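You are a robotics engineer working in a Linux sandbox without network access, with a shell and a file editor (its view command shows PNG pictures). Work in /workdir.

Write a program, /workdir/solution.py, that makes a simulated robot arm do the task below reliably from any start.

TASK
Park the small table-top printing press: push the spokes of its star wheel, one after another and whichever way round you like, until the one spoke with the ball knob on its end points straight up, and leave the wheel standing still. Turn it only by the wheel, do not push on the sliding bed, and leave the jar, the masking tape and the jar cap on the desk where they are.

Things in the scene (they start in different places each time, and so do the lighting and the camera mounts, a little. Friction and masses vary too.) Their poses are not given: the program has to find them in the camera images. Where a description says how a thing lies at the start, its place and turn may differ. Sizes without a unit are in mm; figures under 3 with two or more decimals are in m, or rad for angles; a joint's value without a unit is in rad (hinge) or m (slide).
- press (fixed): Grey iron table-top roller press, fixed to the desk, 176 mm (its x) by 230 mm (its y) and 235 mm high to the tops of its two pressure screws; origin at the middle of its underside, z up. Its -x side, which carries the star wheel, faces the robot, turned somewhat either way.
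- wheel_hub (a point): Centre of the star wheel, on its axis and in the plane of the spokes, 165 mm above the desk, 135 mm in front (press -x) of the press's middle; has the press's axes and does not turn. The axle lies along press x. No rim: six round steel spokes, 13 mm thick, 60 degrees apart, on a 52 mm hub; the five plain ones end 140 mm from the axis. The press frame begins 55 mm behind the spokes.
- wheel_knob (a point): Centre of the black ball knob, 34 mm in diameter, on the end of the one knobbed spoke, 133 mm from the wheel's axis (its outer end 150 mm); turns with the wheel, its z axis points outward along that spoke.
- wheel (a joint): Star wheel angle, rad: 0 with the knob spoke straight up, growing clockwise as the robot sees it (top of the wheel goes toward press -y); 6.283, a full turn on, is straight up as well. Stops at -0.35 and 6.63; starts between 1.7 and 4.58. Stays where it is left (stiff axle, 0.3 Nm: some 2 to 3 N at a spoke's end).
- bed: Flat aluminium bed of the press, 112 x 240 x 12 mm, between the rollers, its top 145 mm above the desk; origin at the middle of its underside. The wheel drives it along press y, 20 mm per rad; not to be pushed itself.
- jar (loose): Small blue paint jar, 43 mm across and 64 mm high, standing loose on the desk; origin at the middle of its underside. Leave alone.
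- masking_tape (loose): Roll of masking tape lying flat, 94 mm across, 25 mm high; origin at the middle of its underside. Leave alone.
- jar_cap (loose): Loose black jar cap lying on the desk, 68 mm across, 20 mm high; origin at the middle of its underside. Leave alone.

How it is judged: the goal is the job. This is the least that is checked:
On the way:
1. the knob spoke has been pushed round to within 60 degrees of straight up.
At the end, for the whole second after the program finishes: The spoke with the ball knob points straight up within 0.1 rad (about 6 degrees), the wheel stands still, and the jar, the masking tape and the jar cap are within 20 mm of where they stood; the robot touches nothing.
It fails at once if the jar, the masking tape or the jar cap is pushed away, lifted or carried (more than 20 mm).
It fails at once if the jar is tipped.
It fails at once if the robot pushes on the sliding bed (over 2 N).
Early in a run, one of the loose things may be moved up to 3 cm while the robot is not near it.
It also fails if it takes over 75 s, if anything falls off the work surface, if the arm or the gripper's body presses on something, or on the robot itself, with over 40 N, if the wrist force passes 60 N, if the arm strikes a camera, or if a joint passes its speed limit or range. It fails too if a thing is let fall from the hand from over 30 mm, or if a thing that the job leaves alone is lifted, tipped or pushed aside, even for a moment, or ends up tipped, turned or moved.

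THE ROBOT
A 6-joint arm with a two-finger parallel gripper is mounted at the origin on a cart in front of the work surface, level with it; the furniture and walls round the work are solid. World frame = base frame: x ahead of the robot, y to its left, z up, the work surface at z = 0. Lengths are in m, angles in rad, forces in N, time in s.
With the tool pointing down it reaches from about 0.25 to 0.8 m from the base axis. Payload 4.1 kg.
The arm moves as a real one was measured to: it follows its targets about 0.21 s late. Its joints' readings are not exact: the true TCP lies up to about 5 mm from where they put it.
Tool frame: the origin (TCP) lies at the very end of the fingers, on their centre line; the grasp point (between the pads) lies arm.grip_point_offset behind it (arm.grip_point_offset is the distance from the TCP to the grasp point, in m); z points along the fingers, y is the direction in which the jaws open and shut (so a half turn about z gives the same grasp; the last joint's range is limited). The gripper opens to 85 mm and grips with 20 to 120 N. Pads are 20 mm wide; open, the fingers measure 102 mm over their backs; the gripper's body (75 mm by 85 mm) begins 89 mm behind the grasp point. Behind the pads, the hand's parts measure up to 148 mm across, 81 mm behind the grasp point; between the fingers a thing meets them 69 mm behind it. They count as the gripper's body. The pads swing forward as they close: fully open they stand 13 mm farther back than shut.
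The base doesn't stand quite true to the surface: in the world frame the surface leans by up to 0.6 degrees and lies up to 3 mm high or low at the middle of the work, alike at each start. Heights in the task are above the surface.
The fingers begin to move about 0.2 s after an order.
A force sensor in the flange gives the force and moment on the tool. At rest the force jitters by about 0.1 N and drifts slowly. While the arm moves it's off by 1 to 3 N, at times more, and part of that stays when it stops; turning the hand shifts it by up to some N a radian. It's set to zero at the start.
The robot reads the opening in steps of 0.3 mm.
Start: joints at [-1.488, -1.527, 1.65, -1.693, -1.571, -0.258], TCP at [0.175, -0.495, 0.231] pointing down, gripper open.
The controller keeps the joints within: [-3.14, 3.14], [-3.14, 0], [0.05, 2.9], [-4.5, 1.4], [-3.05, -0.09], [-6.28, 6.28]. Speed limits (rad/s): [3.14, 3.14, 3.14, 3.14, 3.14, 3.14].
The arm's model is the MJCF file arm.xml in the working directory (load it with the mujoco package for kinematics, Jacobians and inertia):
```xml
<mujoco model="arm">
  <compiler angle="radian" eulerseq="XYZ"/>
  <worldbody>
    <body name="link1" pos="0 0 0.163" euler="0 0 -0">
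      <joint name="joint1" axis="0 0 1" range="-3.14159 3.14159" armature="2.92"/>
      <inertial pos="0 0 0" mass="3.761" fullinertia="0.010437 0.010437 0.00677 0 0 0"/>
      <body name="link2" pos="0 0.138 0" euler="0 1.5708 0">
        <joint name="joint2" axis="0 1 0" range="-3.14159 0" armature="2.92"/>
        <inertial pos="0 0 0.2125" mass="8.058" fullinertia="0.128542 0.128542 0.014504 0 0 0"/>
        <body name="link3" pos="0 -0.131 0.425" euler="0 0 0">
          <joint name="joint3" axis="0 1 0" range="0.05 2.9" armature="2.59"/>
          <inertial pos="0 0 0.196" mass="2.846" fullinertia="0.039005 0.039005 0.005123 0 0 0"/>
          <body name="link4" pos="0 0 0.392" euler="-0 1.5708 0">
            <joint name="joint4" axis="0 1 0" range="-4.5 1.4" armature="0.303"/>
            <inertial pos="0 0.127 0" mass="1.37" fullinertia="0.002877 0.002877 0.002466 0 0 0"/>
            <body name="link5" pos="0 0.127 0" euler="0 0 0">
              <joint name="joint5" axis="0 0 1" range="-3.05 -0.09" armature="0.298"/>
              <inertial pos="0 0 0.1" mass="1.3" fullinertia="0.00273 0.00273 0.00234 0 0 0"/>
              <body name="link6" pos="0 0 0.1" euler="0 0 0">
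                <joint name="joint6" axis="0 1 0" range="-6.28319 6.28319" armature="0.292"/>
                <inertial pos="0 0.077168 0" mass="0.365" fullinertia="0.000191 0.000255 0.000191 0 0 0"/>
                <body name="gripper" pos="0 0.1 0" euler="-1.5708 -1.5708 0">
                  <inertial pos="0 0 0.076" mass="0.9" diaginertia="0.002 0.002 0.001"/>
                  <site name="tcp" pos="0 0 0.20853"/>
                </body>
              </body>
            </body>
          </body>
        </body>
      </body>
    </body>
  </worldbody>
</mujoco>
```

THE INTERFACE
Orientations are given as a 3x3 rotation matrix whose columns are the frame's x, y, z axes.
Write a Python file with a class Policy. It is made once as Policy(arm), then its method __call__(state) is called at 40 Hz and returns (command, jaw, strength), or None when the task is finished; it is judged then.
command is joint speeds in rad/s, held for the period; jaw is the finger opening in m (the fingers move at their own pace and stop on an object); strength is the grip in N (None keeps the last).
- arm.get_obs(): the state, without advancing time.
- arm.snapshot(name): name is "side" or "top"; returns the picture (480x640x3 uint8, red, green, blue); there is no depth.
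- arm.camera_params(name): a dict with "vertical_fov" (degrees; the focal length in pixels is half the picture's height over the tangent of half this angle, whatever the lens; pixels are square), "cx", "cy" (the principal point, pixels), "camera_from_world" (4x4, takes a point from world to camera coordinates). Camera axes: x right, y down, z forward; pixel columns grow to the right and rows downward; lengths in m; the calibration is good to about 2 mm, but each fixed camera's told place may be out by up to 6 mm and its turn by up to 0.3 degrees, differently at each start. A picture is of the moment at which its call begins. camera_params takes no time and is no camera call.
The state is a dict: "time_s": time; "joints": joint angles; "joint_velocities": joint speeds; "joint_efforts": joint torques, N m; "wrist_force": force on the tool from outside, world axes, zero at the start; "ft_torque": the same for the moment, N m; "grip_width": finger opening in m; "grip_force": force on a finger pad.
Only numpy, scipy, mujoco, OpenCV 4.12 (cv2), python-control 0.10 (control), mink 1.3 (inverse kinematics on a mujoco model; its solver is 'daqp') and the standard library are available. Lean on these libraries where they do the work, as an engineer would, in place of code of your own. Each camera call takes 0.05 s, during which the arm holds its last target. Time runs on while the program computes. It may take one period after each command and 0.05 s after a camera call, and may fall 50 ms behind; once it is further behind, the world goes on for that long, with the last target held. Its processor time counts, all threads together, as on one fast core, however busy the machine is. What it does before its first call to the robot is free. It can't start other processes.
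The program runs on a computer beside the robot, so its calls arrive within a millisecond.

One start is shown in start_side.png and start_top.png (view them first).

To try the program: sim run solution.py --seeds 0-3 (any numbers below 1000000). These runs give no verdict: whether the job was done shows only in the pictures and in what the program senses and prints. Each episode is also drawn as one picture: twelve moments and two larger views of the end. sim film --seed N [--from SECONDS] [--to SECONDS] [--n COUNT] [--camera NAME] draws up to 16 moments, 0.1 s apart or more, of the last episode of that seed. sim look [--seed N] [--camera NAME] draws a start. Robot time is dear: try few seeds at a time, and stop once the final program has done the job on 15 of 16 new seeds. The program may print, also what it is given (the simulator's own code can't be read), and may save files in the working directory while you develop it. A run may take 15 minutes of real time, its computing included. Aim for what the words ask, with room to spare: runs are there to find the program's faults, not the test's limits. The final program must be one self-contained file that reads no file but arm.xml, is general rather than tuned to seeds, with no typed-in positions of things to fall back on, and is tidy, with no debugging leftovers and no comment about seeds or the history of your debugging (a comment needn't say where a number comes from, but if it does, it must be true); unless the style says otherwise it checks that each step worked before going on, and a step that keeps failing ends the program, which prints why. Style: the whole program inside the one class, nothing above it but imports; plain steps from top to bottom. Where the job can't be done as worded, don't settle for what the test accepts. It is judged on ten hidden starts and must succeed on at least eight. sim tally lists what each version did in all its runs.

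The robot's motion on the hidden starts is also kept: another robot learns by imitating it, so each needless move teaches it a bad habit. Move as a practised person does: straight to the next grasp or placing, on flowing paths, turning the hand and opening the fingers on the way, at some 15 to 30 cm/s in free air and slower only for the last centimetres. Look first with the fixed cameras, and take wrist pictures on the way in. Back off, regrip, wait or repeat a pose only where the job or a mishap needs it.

View /workdir/start_side.png

View /workdir/start_top.png

```bash
cd /workdir; ls -la; cat arm.xml; sim --help; sim run --help; sim look --help; nproc
```

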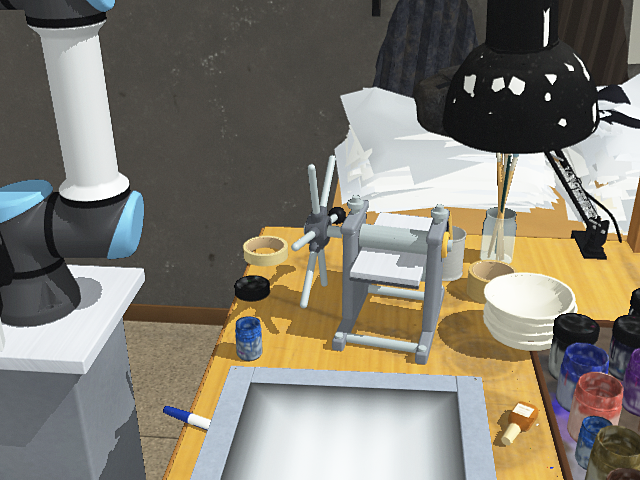

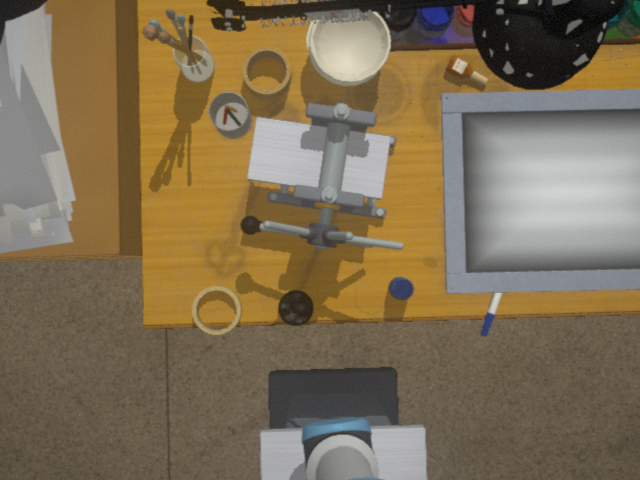

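```text
total 936
drwxr-xr-x  3 agent agent   4096 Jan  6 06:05 .
drwxr-xr-x 23 root  root    4096 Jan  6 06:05 ..
-rw-r--r--  1 agent agent   1909 Jan  1  1970 arm.xml
drwxr-xr-x  2 agent agent   4096 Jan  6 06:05 pics
-rw-r--r--  1 agent agent 479667 Jan  1  1970 start_side.png
-rw-r--r--  1 agent agent 458053 Jan  1  1970 start_top.png
<mujoco model="arm">
  <compiler angle="radian" eulerseq="XYZ"/>
  <worldbody>
    <body name="link1" pos="0 0 0.163" euler="0 0 -0">
      <joint name="joint1" axis="0 0 1" range="-3.14159 3.14159" armature="2.92"/>
      <inertial pos="0 0 0" mass="3.761" fullinertia="0.010437 0.010437 0.00677 0 0 0"/>
      <body name="link2" pos="0 0.138 0" euler="0 1.5708 0">
        <joint name="joint2" axis="0 1 0" range="-3.14159 0" armature="2.92"/>
        <inertial pos="0 0 0.2125" mass="8.058" fullinertia="0.128542 0.128542 0.014504 0 0 0"/>
        <body name="link3" pos="0 -0.131 0.425" euler="0 0 0">
          <joint name="joint3" axis="0 1 0" range="0.05 2.9" armature="2.59"/>
          <inertial pos="0 0 0.196" mass="2.846" fullinertia="0.039005 0.039005 0.005123 0 0 0"/>
          <body name="link4" pos="0 0 0.392" euler="-0 1.5708 0">
            <joint name="joint4" axis="0 1 0" range="-4.5 1.4" armature="0.303"/>
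            <inertial pos="0 0.127 0" mass="1.37" fullinertia="0.002877 0.002877 0.002466 0 0 0"/>
            <body name="link5" pos="0 0.127 0" euler="0 0 0">
              <joint name="joint5" axis="0 0 1" range="-3.05 -0.09" armature="0.298"/>
              <inertial pos="0 0 0.1" mass="1.3" fullinertia="0.00273 0.00273 0.00234 0 0 0"/>
              <body name="link6" pos="0 0 0.1" euler="0 0 0">
                <joint name="joint6" axis="0 1 0" range="-6.28319 6.28319" armature="0.292"/>
                <inertial pos="0 0.077168 0" mass="0.365" fullinertia="0.000191 0.000255 0.000191 0 0 0"/>
                <body name="gripper" pos="0 0.1 0" euler="-1.5708 -1.5708 0">
                  <inertial pos="0 0 0.076" mass="0.9" diaginertia="0.002 0.002 0.001"/>
                  <site name="tcp" pos="0 0 0.20853"/>
                </body>
              </body>
            </body>
          </body>
        </body>
      </body>
    </body>
  </worldbody>
</mujoco>usage: sim [-h] {run,look,film,tally} ...

positional arguments:
  {run,look,film,tally}

options:
  -h, --help            show this help message and exit
usage: sim run [-h] [--seeds SEEDS] [--film] program

positional arguments:
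  program

options:
  -h, --help     show this help message and exit
  --seeds SEEDS
  --film
usage: sim look [-h] [--seed SEED] [--camera CAMERA]

options:
  -h, --help       show this help message and exit
  --seed SEED
  --camera CAMERA
4
```

```bash
cd /workdir; mkdir -p data; cat > cap.py <<'E'
import numpy as np, cv2, pickle, glob, time
class Policy:
    def __init__(s, arm):
        s.arm=arm
    def __call__(s, st):
        d={}
        for n in ("side","top"):
            d[n]=s.arm.snapshot(n); d[n+"_p"]=s.arm.camera_params(n)
        d['st']=st
        k=len(glob.glob('/workdir/data/c*.pkl'))
        pickle.dump(d,open('/workdir/data/c%d_%d.pkl'%(k,time.time()*1000%1e6),'wb'))
        print(d['side_p'],d['top_p'],st,s.arm.grip_point_offset,[a for a in dir(s.arm) if a[0]!='_'])
        return None
E
sim run cap.py --seeds 0-1; ls data pics; sim look --seed 2; sim tally
```

```text
seed 0: ran (1.4 s)
  peaks (forces smoothed over 0.04 s; joint_speed as a share of its limit): {'wrist_N': 0.02, 'joint_speed': 0.0}
  printed:
    {'vertical_fov': 36.41012968265326, 'cx': 324.36101245054584, 'cy': 240.32439521650784, 'camera_from_world': array([[ 0.99771822,  0.06446521, -0.02006469, -0.5169874 ],
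           [ 0.01013566, -0.43683172, -0.89948614,  0.12699557],
           [-0.06675045,  0.89723034, -0.43648837,  1.34385587],
           [ 0.        ,  0.        ,  0.        ,  1.        ]])} {'vertical_fov': 35.5756669359808, 'cx': 308.96489517151684, 'cy': 227.34629627064416, 'camera_from_world': array([[ 0.0026913 , -0.9999876 , -0.00418896,  0.07953572],
           [-0.9987507 , -0.0024789 , -0.04990878,  0.54176354],
           [ 0.04989778,  0.00431805, -0.998745  ,  1.40501473],
           [ 0.        ,  0.        ,  0.        ,  1.        ]])} {'time_s': 0.0, 'joints': array([-1.488096, -1.527096,  1.649604, -1.6932  , -1.5708  , -0.258108]), 'joint_velocities': array([ 0.00075852, -0.00040644, -0.00102399, -0.00078307, -0.00065614,
           -0.00053979]), 'joint_efforts': array([-9.15168893e-02, -2.45199595e+01, -2.29990284e+01, -2.54127867e+00,
           -1.81477362e-03,  5.35312328e-03]), 'wrist_force': array([0., 0., 0.]), 'ft_torque': array([-4.06850435e-05, -5.72451560e-04,  3.46281902e-04]), 'grip_force': 0.0, 'grip_width': 0.085428} 0.0188 ['IKError', 'camera_params', 'get_obs', 'grip_point_offset', 'snapshot']
seed 1: ran (1.4 s)
  peaks (forces smoothed over 0.04 s; joint_speed as a share of its limit): {'wrist_N': 0.02, 'joint_speed': 0.0}
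  printed:
    {'vertical_fov': 36.41012968265326, 'cx': 324.36101245054584, 'cy': 240.32439521650784, 'camera_from_world': array([[ 0.99647341,  0.08333579, -0.00979247, -0.5199489 ],
           [ 0.03017556, -0.46480053, -0.88490107,  0.09586212],
           [-0.07829548,  0.88148489, -0.46567607,  1.36130626],
           [ 0.        ,  0.        ,  0.        ,  1.        ]])} {'vertical_fov': 35.5756669359808, 'cx': 308.96489517151684, 'cy': 227.34629627064416, 'camera_from_world': array([[-1.93154868e-02, -9.99813354e-01,  4.10496813e-04,
             7.26369476e-02],
           [-9.99492632e-01,  1.92988875e-02, -2.53383512e-02,
             5.05199455e-01],
           [ 2.53256998e-02, -8.99711128e-04, -9.99678848e-01,
             1.41376251e+00],
           [ 0.00000000e+00,  0.00000000e+00,  0.00000000e+00,
             1.00000000e+00]])} {'time_s': 0.0, 'joints': array([-1.488096, -1.527096,  1.649604, -1.6932  , -1.5708  , -0.258096]), 'joint_velocities': array([-0.00034373,  0.00037057, -0.0007889 , -0.00018602,  0.00241108,
            0.00085099]), 'joint_efforts': array([-8.86233785e-02, -2.45374566e+01, -2.29924244e+01, -2.53929711e+00,
            1.29299134e-02,  1.24414334e-02]), 'wrist_force': array([0., 0., 0.]), 'ft_torque': array([0.00663504, 0.0044231 , 0.00250016]), 'grip_force': 0.0, 'grip_width': 0.085428} 0.0188 ['IKError', 'camera_params', 'get_obs', 'grip_point_offset', 'snapshot']
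2 run
data:
c0_615503.pkl
c1_615693.pkl

pics:
picture: /workdir/pics/look_1.png
version 1, cap.py: 2 runs, on seeds 0-1; peak wrist force 0 N, highest fall 0 mm, largest shift of a thing to be left alone 0 mm
The program as it stands hasn't run.
```

```bash
cd /workdir; sed -i '/print/d' cap.py; sim run cap.py --seeds 2-13 | grep -v peaks; ls data pics
cat > mont.py <<'E'
import pickle,glob,cv2,numpy as np
fs=sorted(glob.glob('data/c*.pkl'))
D=[pickle.load(open(f,'rb')) for f in fs]
for n,(x0,x1,y0,y1) in dict(top=(170,490,80,360),side=(200,520,110,390)).items():
    ims=[d[n][y0:y1,x0:x1,::-1] for d in D]
    while len(ims)%5: ims.append(ims[0]*0)
    cv2.imwrite('m_%s.png'%n,np.vstack([np.hstack(ims[i:i+5]) for i in range(0,len(ims),5)]))
E
python3 mont.py
```

View /workdir/m_top.png

View /workdir/m_side.png

View /workdir/pics/look_1.png

```text
seed 2: ran (1.4 s)
seed 3: ran (1.4 s)
seed 4: ran (1.4 s)
seed 5: ran (1.4 s)
seed 6: ran (1.4 s)
seed 7: ran (1.4 s)
seed 8: ran (1.4 s)
seed 9: ran (1.4 s)
seed 10: ran (1.4 s)
seed 11: ran (1.4 s)
seed 12: ran (1.4 s)
seed 13: ran (1.4 s)
12 run
data:
c0_615503.pkl
c10_685063.pkl
c11_686051.pkl
c12_687668.pkl
c13_687770.pkl
c1_615693.pkl
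c2_673567.pkl
c3_674420.pkl
c4_674802.pkl
c5_675477.pkl
c6_679160.pkl
c7_681276.pkl
c8_682309.pkl
c9_682890.pkl

pics:
look_1.png
```

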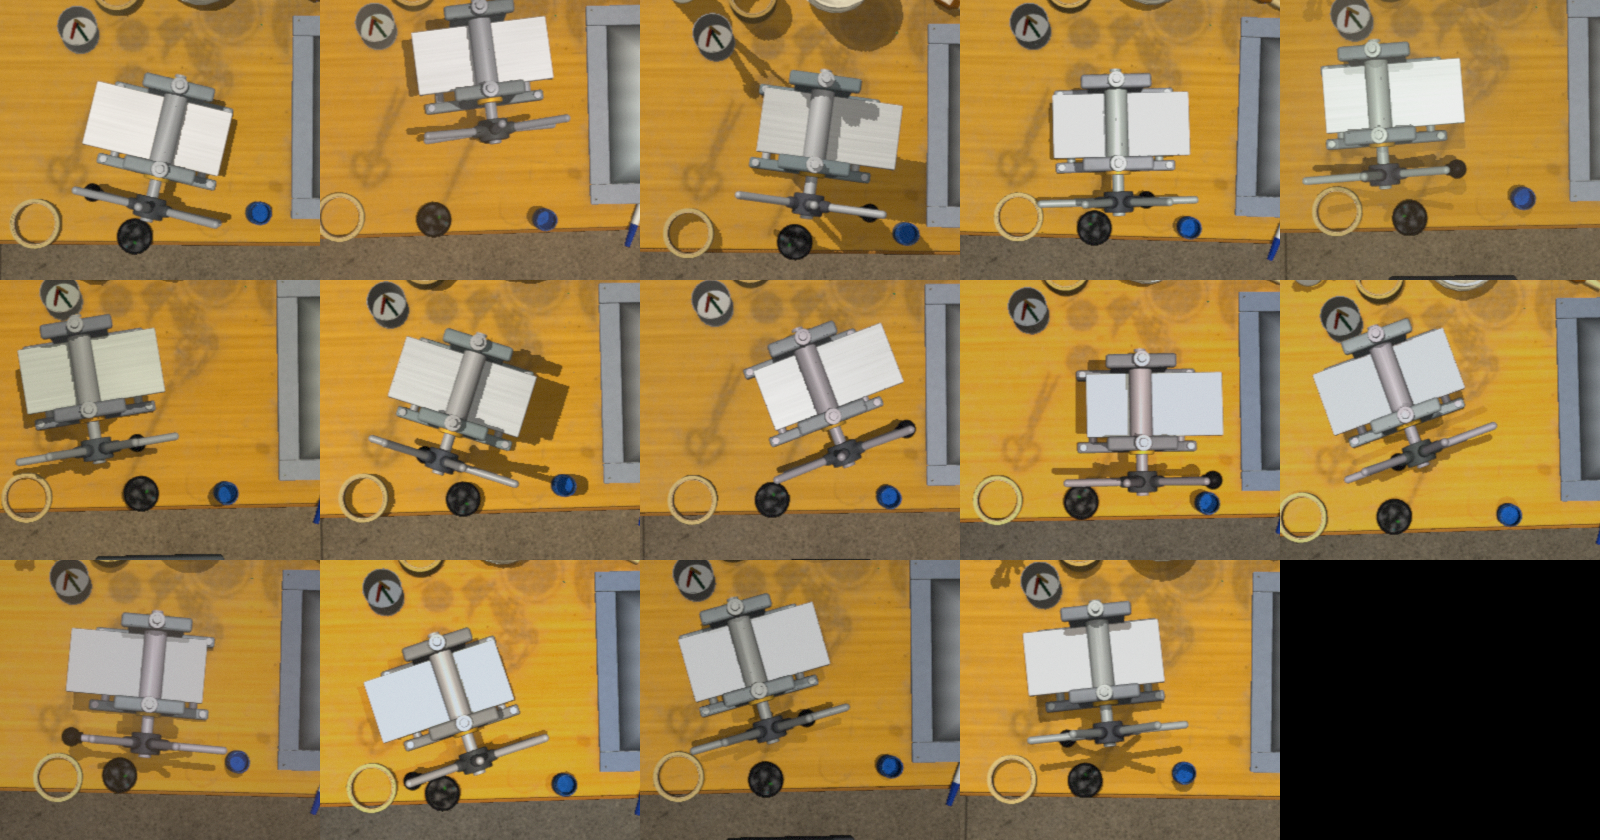

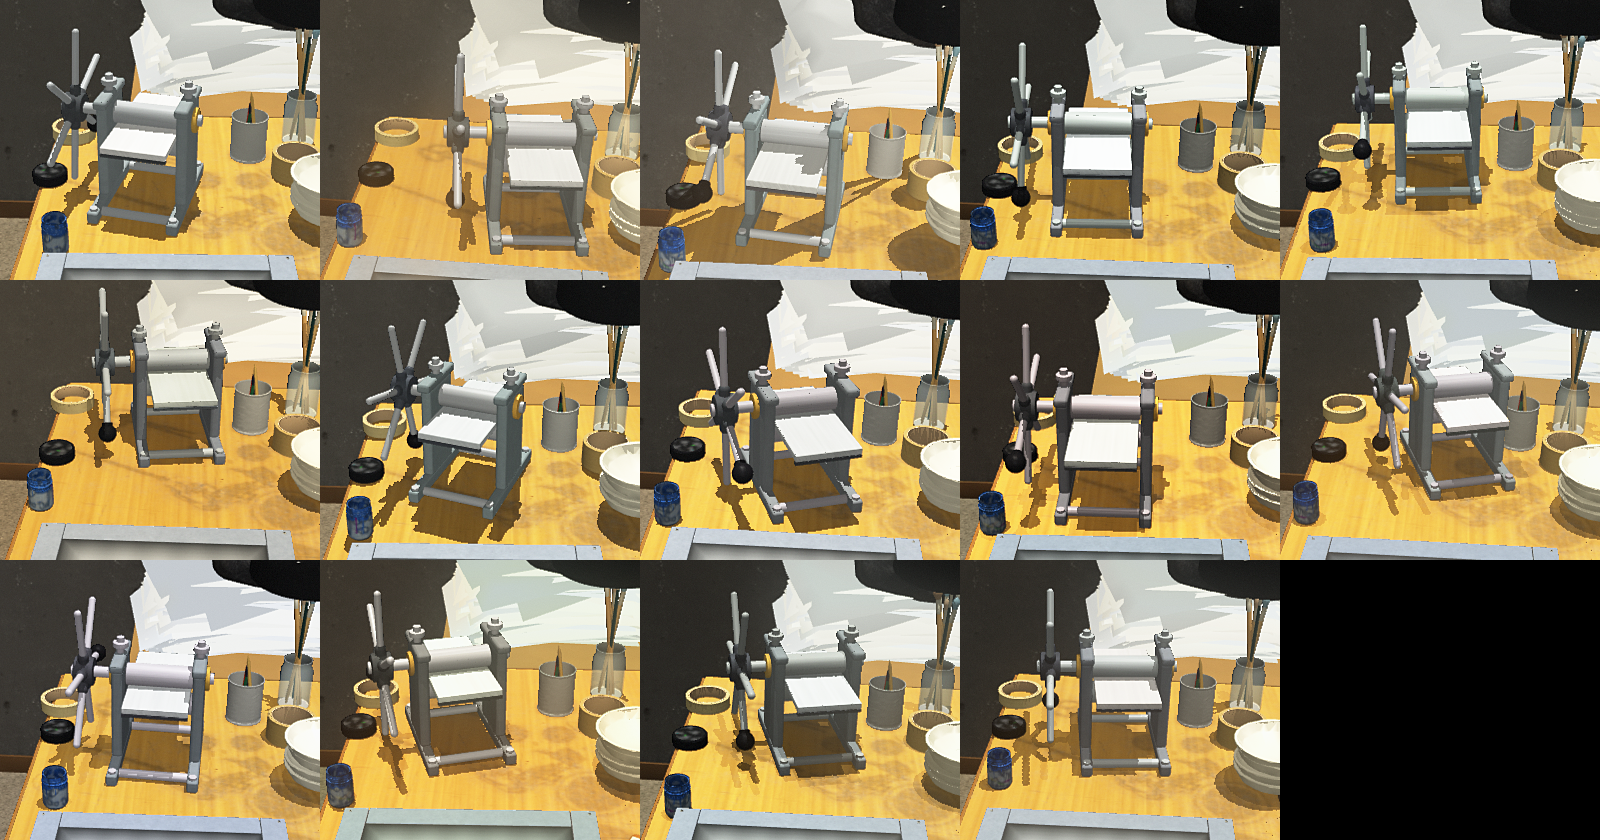

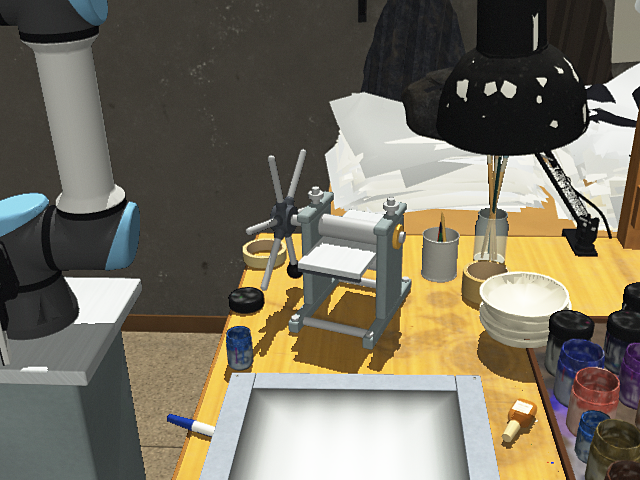

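```bash
cd /workdir; cat > z.py <<'E'
import pickle,glob,cv2,numpy as np
fs=sorted(glob.glob('data/c*.pkl'))
D=[pickle.load(open(f,'rb')) for f in fs]
rows=[]
for i in (3,6):
    d=D[i]
    a=cv2.resize(d['top'][120:345,220:445,::-1],None,fx=3.5,fy=3.5,interpolation=cv2.INTER_CUBIC)
    b=cv2.resize(d['side'][135:360,215:440,::-1],None,fx=3.5,fy=3.5,interpolation=cv2.INTER_CUBIC)
    rows.append(np.hstack([a,b]))
cv2.imwrite('z.png',np.vstack(rows))
ims=[]
for d in D:
    f=d['top'].astype(np.float32)
    s=(f[...,0]-f[...,2])/(f[...,0]+f[...,2]+10)
    ims.append((np.clip(1-s/0.8,0,1)*255).astype(np.uint8)[80:360,170:490])
ims.append(ims[0]*0)
cv2.imwrite('m_sat.png',np.vstack([np.hstack(ims[i:i+5]) for i in range(0,15,5)]))
for d in D:
    print([np.linalg.inv(d[n]['camera_from_world'])[:3,3].round(3) for n in('top_p','side_p')])
E
python3 z.py
```

View /workdir/z.png

View /workdir/m_sat.png

```text
[array([0.471, 0.075, 1.431]), array([ 0.604, -1.117,  0.69 ])]
[array([0.46 , 0.059, 1.456]), array([ 0.619, -1.097,  0.69 ])]
[array([0.448, 0.061, 1.424]), array([ 0.609, -1.12 ,  0.695])]
[array([0.452, 0.055, 1.456]), array([ 0.627, -1.129,  0.71 ])]
[array([0.471, 0.048, 1.433]), array([ 0.631, -1.135,  0.695])]
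[array([0.471, 0.064, 1.426]), array([ 0.622, -1.112,  0.714])]
[array([0.457, 0.056, 1.455]), array([ 0.627, -1.117,  0.709])]
[array([0.472, 0.056, 1.45 ]), array([ 0.604, -1.12 ,  0.705])]
[array([0.447, 0.062, 1.453]), array([ 0.633, -1.122,  0.699])]
[array([0.473, 0.062, 1.423]), array([ 0.611, -1.111,  0.714])]
[array([0.455, 0.044, 1.453]), array([ 0.607, -1.122,  0.715])]
[array([0.446, 0.069, 1.445]), array([ 0.633, -1.109,  0.707])]
[array([0.472, 0.073, 1.423]), array([ 0.606, -1.136,  0.685])]
[array([0.445, 0.058, 1.45 ]), array([ 0.623, -1.137,  0.697])]
```

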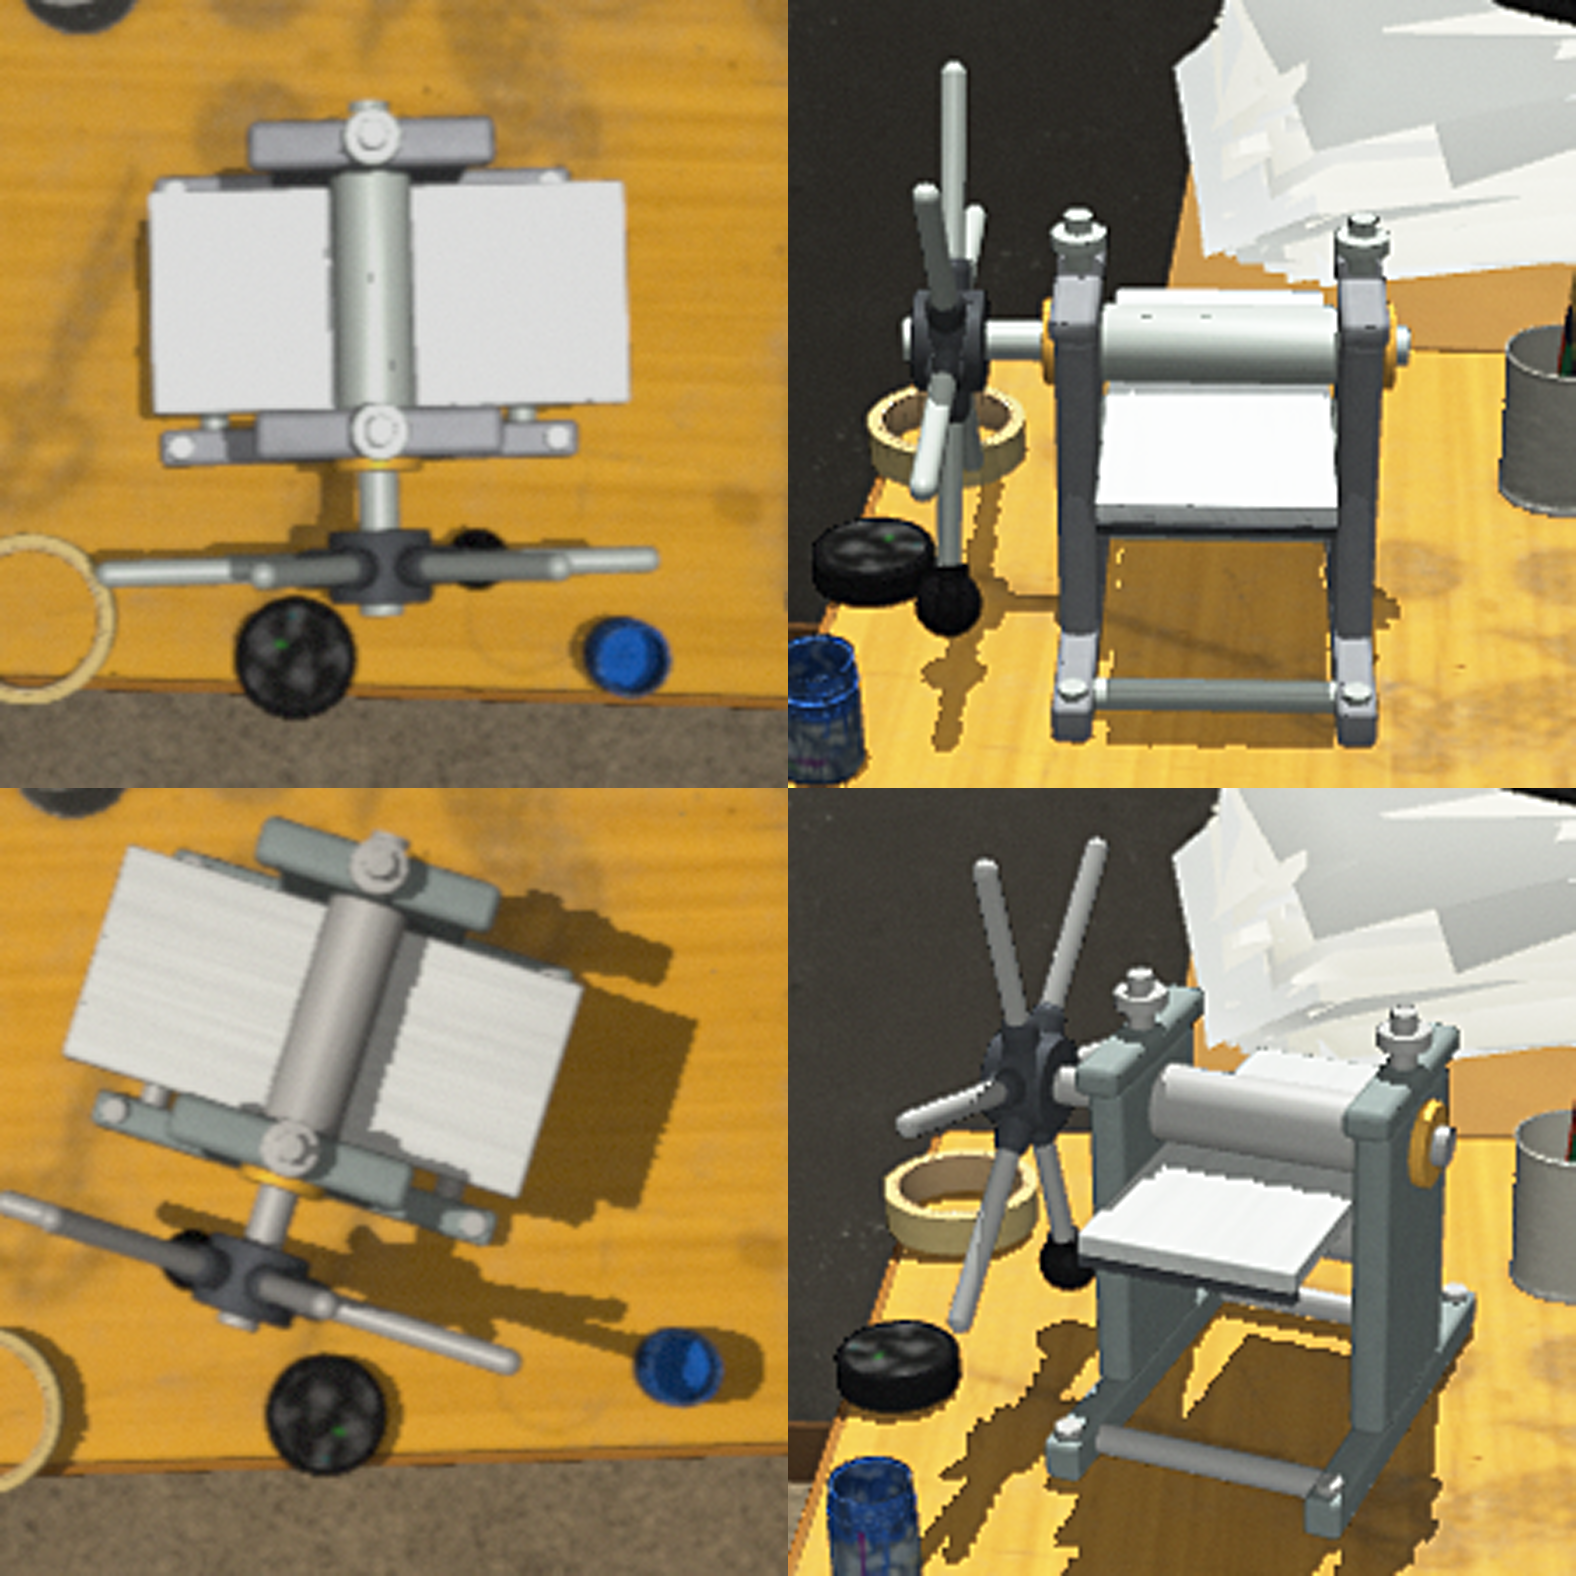

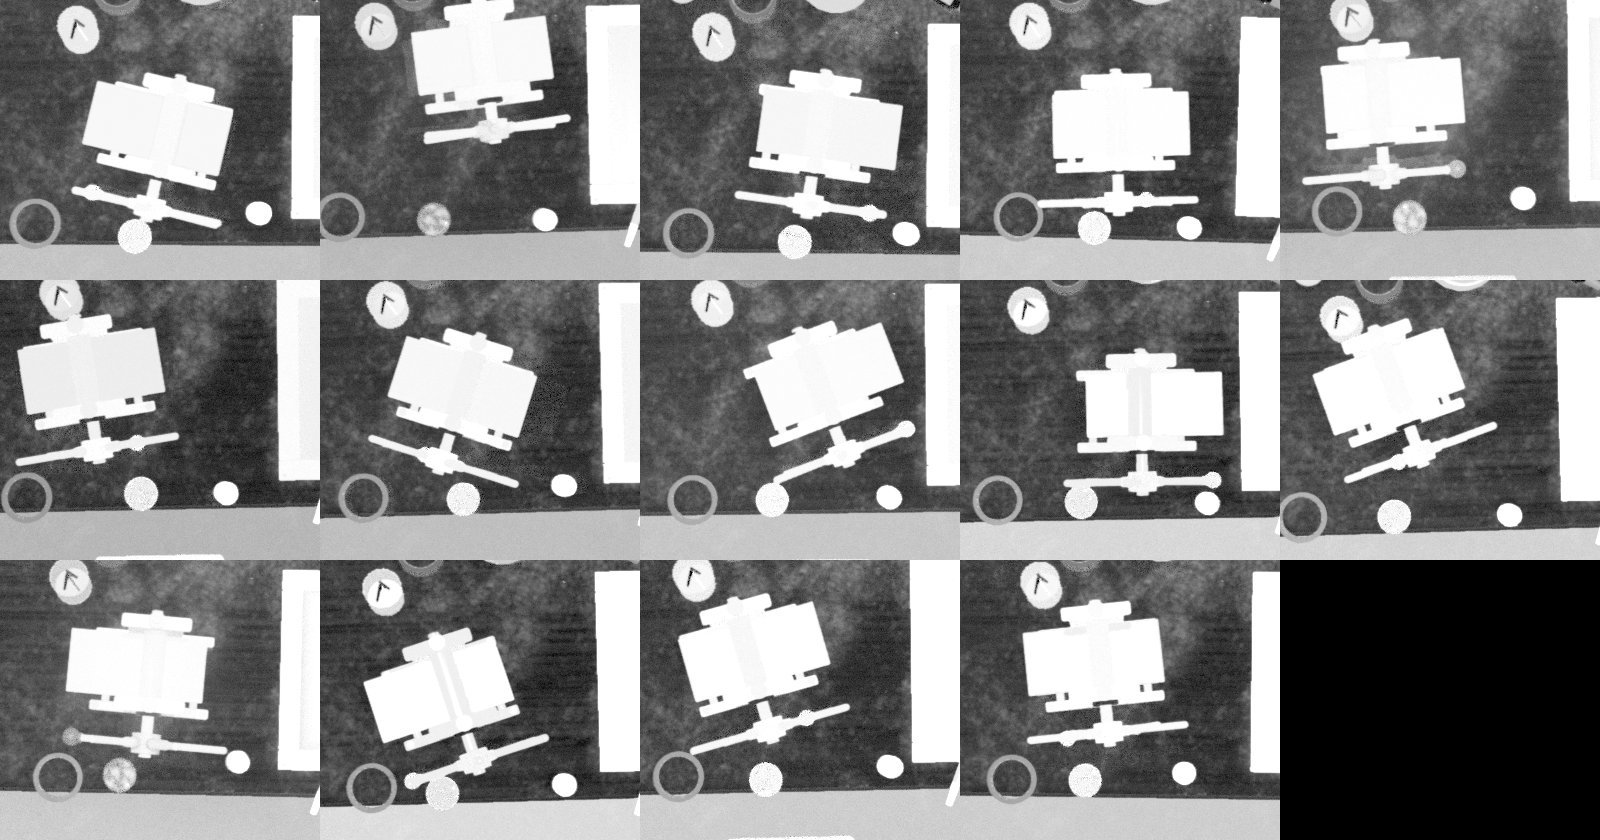

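```bash
cd /workdir; cat > vis.py <<'E'
import numpy as np, cv2, pickle, glob, time
cv2.setNumThreads(1)
class V:
    HUB_Z=0.165
    def __init__(s, barz=0.208, barw=0.0115, barl=0.059, footz=0.018, screwz=0.226, screwr=0.013, hubl=0.018, bed0=np.pi, rollr=0.020):
        s.bed0=bed0
        rows=[]
        X,Y=np.eye(3)[:2]
        def edge(part,a,b,r,n):
            a,b=np.array(a,float),np.array(b,float)
            for p in np.linspace(a,b,n):
                for side in ((90,-90) if r else (90,)):
                    rows.append([*p,*(b-a)/np.linalg.norm(b-a),r,side,part])
        def cap(part,p,t,r,angles):
            rows.extend([*p,*t,r,a,part] for a in angles)
        h=s.HUB_Z
        for x in (0.065,0.205):
            for k in (-1,1):
                edge(0,(x+k*barw,-barl+.005,barz-h),(x+k*barw,barl-.005,barz-h),0,8)
                edge(0,(x-.007,k*barl,barz-h),(x+.007,k*barl,barz-h),0,5)
                edge(0,(x-.006,k*.115,footz-h),(x+.006,k*.115,footz-h),0,3)
                edge(0,(x-.01,k*.07,footz-h),(x-.01,k*.11,footz-h),0,4)
        edge(0,(.022,0,0),(.046,0,0),.0095,5)
        edge(0,(.085,0,0),(.185,0,0),rollr,10)
        for k in (-1,1):
            edge(0,(k*.012,0,0),(k*.016,0,0),.026,2)
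            edge(2,(.135+k*.056,-.115,.145-h),(.135+k*.056,.115,.145-h),0,14)
            edge(2,(.084,k*.12,.145-h),(.186,k*.12,.145-h),0,14)
        for k in range(6):
            u=np.array([0,-np.sin(k*np.pi/3),np.cos(k*np.pi/3)])
            edge(1,u*.045,u*(.13 if k else .11),.0065,8)
            if k: cap(1,u*.1335,u,.0065,np.linspace(-60,60,7))
            else: cap(1,u*.133,u,.017,np.linspace(-150,150,24))
        s.rows=np.array(rows,np.float32)
    def project(s,cam,P):
        T=cam['camera_from_world'].astype(np.float32)
        f=np.float32(240/np.tan(np.radians(cam['vertical_fov'])/2))
        c=P@T[:3,:3].T+T[:3,3]
        sc=f/c[...,2]
        return c[...,0]*sc+np.float32(cam['cx']),c[...,1]*sc+np.float32(cam['cy']),sc
    def outline(s,cam,poses,parts):
        r=s.rows[np.isin(s.rows[:,8],parts)]
        x,y,z,yaw,th,bed=np.atleast_2d(poses).astype(np.float32).T[:,:,None]
        turn=th*(r[:,8]==1); c,sn=np.cos(turn),np.sin(turn)
        out=[]
        for p in (r[:,:3],r[:,:3]+.01*r[:,3:6]):
            py=p[:,1]*c-p[:,2]*sn+(r[:,8]==2)*bed
            pz=p[:,1]*sn+p[:,2]*c
            out.append(s.project(cam,np.stack([x+p[:,0]*np.cos(yaw)-py*np.sin(yaw),y+p[:,0]*np.sin(yaw)+py*np.cos(yaw),z+pz],-1)))
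        (u,v,sc),(u2,v2,_)=out
        a=np.arctan2(v2-v,u2-u)+np.radians(r[:,7])
        nx,ny=np.cos(a),np.sin(a)
        return u+nx*r[:,6]*sc,v+ny*r[:,6]*sc,nx,ny
    def grey(s,im):
        f=im.astype(np.float32)
        return 1-np.clip((f[...,0]-f[...,2])/(f[...,0]+f[...,2]+10)/.6,0,1)
    def edges(s,im,sig):
        f=np.dstack([s.grey(im),.5*np.log(cv2.cvtColor(im,cv2.COLOR_RGB2GRAY).astype(np.float32)+20)])
        f=cv2.GaussianBlur(f,(0,0),sig)
        gx=cv2.Sobel(f,cv2.CV_32F,1,0)*(sig/3);gy=cv2.Sobel(f,cv2.CV_32F,0,1)*(sig/3)
        return cv2.merge([g[...,0]+g[...,1] for g in (gx*gx,gx*gy,gy*gy)])
    def score(s,cam,E,poses,parts):
        u,v,nx,ny=s.outline(cam,poses,parts)
        J=cv2.remap(E,u,v,cv2.INTER_LINEAR)
        e=np.sqrt(np.maximum(J[...,0]*nx*nx+2*J[...,1]*nx*ny+J[...,2]*ny*ny,0))
        return np.tanh(e/.5).mean(1)
    def coarse(s,cam,im):
        st=.005
        gx,gy=np.meshgrid(np.arange(.2,.95,st),np.arange(-.45,.55,st),indexing='ij')
        u,v,_=s.project(cam,np.dstack([gx,gy,gx*0+.155]).astype(np.float32))
        plan=cv2.remap(cv2.blur(s.grey(im),(3,3)),u,v,cv2.INTER_LINEAR,borderValue=.5)
        a,b=np.meshgrid(np.arange(-16,53)*st,np.arange(-36,37)*st,indexing='ij')
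        best=(-9,)
        for yaw in np.radians(np.arange(-39,40,3)):
            x=a*np.cos(yaw)+b*np.sin(yaw);y=abs(b*np.cos(yaw)-a*np.sin(yaw))
            inside=(abs(x)<.007)&(y<.12)|(abs(x)<.018)&(y<.026)|(x>0)&(x<.06)&(y<.01)|(abs(x-.135)<.08)&(y<.06)|(abs(x-.125)<.065)&(y<.09)
            near=(x>-.035)&(x<.055)&(y<.12)|(x>0)&(x<.235)&(y<.09)
            m=cv2.matchTemplate(plan,(inside/inside.sum()-(near&~inside)/(near&~inside).sum()).astype(np.float32),cv2.TM_CCORR)
            i,j=np.unravel_index(m.argmax(),m.shape)
            if m[i,j]>best[0]: best=(m[i,j],gx[i+16,0],gy[0,j+36],yaw)
        return best
    def climb(s,cam,E,pose,parts,moves,rounds=2,n=9):
        pose=np.array(pose,float)
        for k in range(rounds):
            for m in moves:
                c=pose+np.linspace(-1,1,n)[:,None]*np.array(m)*.6**k
                sc=s.score(cam,E,c,parts); pose=c[sc.argmax()]
        return pose,sc.max()
    def fit(s,d):
        cam=d['top_p']; q,x,y,yaw=s.coarse(cam,d['top'])
        E2=s.edges(d['top'],2);E=s.edges(d['top'],.8)
        p=np.array([x,y,.165,yaw,np.pi,0])
        def moves(yaw,k):
            c,sn=np.cos(yaw),np.sin(yaw)
            return np.array([[.006*c,.006*sn,0,0,0,0],[-.006*sn,.006*c,0,0,0,0],[.004*sn,-.004*c,0,.04,0,0]])*k
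        p,_=s.climb(cam,E2,p,[0],moves(yaw,1))
        p,_=s.climb(cam,E2,p,[2],[[0,0,0,0,0,.04]],1,41)
        c=np.tile(p,(110,1));c[:,4]=np.linspace(1.5,4.78,110);p=c[s.score(cam,E,c,[1]).argmax()]
        p,sc=s.climb(cam,E,p,[0,1,2],[*moves(yaw,.5),[0,0,0,0,0,.003],[0,0,0,0,.05,0]],4)
        cam=d['side_p'];Es=s.edges(d['side'],.8);Es2=s.edges(d['side'],1.5)
        g=np.linspace(-.018,.018,13);c=np.tile(p,(169,1));c[:,0]+=np.repeat(g,13);c[:,2]+=np.tile(g,13)
        ps=c[s.score(cam,Es2,c,[0,1,2]).argmax()]
        ps,_=s.climb(cam,Es,ps,[0,2],[[.003,0,0,0,0,0],[0,0,.003,0,0,0]],2)
        c=np.tile(ps,(110,1));c[:,4]=np.linspace(1.5,4.78,110);ps=c[s.score(cam,Es,c,[1]).argmax()]
        ps,scs=s.climb(cam,Es,ps,[0,1,2],[[.002,0,0,0,0,0],[0,0,.002,0,0,0],[0,0,0,0,.05,0]],3)
        return q,p,sc,ps,scs
if __name__=='__main__':
    D=[pickle.load(open(f,'rb')) for f in sorted(glob.glob('data/c*.pkl'))]
    v=V();np.set_printoptions(precision=4,suppress=True,linewidth=200)
    out={'top':[],'side':[]};R=[]
    for d in D:
        t=time.process_time();q,p,sc,ps,scs=v.fit(d);t=time.process_time()-t
        R.append((p,ps))
        print('%.2f %.2f %.2f t=%.2f'%(q,sc,scs,t),p,(ps-p)[[0,2,4]],'bed->%.3f'%(np.pi-p[5]/.02-p[4]),'%.3f'%(np.pi+p[5]/.02-p[4]))
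        for n,pp in(('top',p),('side',ps)):
            u,w,_,_=v.outline(d[n+'_p'],pp,[0,1,2])
            im=cv2.resize(d[n][...,::-1],None,fx=2,fy=2,interpolation=cv2.INTER_CUBIC)
            for a,b in zip(u[0],w[0]): cv2.circle(im,(int(round(a*2+.5)),int(round(b*2+.5))),1,(0,0,255),-1)
            cx,cy=int(u.min()+u.max()),int(w.min()+w.max())
            out[n].append(im[cy-210:cy+210,cx-200:cx+200])
    pickle.dump(R,open('fits.pkl','wb'))
    for n,ims in out.items():
        ims.append(ims[0]*0);cv2.imwrite('m_%s.png'%n,np.vstack([np.hstack(ims[i:i+5]) for i in range(0,15,5)]))
E
OMP_NUM_THREADS=1 python3 vis.py
```

View /workdir/m_top.png

View /workdir/m_side.png

```text
0.70 0.56 0.39 t=0.17 [ 0.4331  0.0629  0.165  -0.234   4.0462  0.0182] [-0.0043 -0.0022 -0.0009] bed->-1.814 0.005
0.61 0.47 0.35 t=0.16 [ 0.5445 -0.0121  0.165   0.1028  3.1851  0.0008] [-0.0014  0.0029  0.    ] bed->-0.081 -0.006
0.70 0.57 0.38 t=0.13 [ 0.4392  0.0208  0.165  -0.1265  2.1346 -0.0205] [ 0.0072  0.0022 -0.0027] bed->2.030 -0.016
0.72 0.59 0.49 t=0.11 [ 0.4295  0.0262  0.165   0.0524  2.7213 -0.0082] [-0.0066 -0.0043 -0.0126] bed->0.830 0.011
0.60 0.52 0.39 t=0.15 [ 0.4667  0.1341  0.165   0.0592  1.9186 -0.0242] [-0.0062  0.0003 -0.0029] bed->2.431 0.015
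0.67 0.59 0.40 t=0.13 [ 0.4679  0.135   0.165   0.1451  2.6059 -0.0106] [ 0.0064 -0.0083 -0.0101] bed->1.068 0.004
0.69 0.57 0.40 t=0.11 [ 0.4626  0.0997  0.165  -0.3374  3.4282  0.0059] [-0.0032  0.0003  0.0102] bed->-0.582 0.009
0.73 0.58 0.47 t=0.24 [ 0.4695 -0.0441  0.165   0.3487  1.9815 -0.0234] [ 0.0039 -0.005  -0.0176] bed->2.332 -0.011
0.71 0.59 0.52 t=0.14 [ 0.4278 -0.0069  0.165  -0.0008  1.8641 -0.0254] [-0.0028  0.0003  0.0015] bed->2.548 0.007
0.71 0.58 0.44 t=0.10 [0.4956 0.0607 0.165  0.3184 3.4587 0.0065] [ 0.002  -0.0042 -0.0027] bed->-0.640 0.005
0.65 0.56 0.45 t=0.12 [ 0.4519  0.0443  0.165  -0.0664  4.5622  0.028 ] [ 0.0051  0.0014 -0.0104] bed->-2.822 -0.019
0.73 0.60 0.36 t=0.14 [0.4345 0.0326 0.165  0.2942 4.2083 0.0213] [ 0.0017 -0.0058 -0.0075] bed->-2.131 -0.003
0.74 0.62 0.44 t=0.41 [ 0.4756  0.0627  0.165   0.2648  2.5686 -0.0115] [-0.0055 -0.0013 -0.0029] bed->1.149 -0.003
0.69 0.59 0.44 t=0.11 [0.4815 0.0663 0.165  0.1129 3.7644 0.0127] [-0.013  -0.0018  0.0056] bed->-1.259 0.013
```

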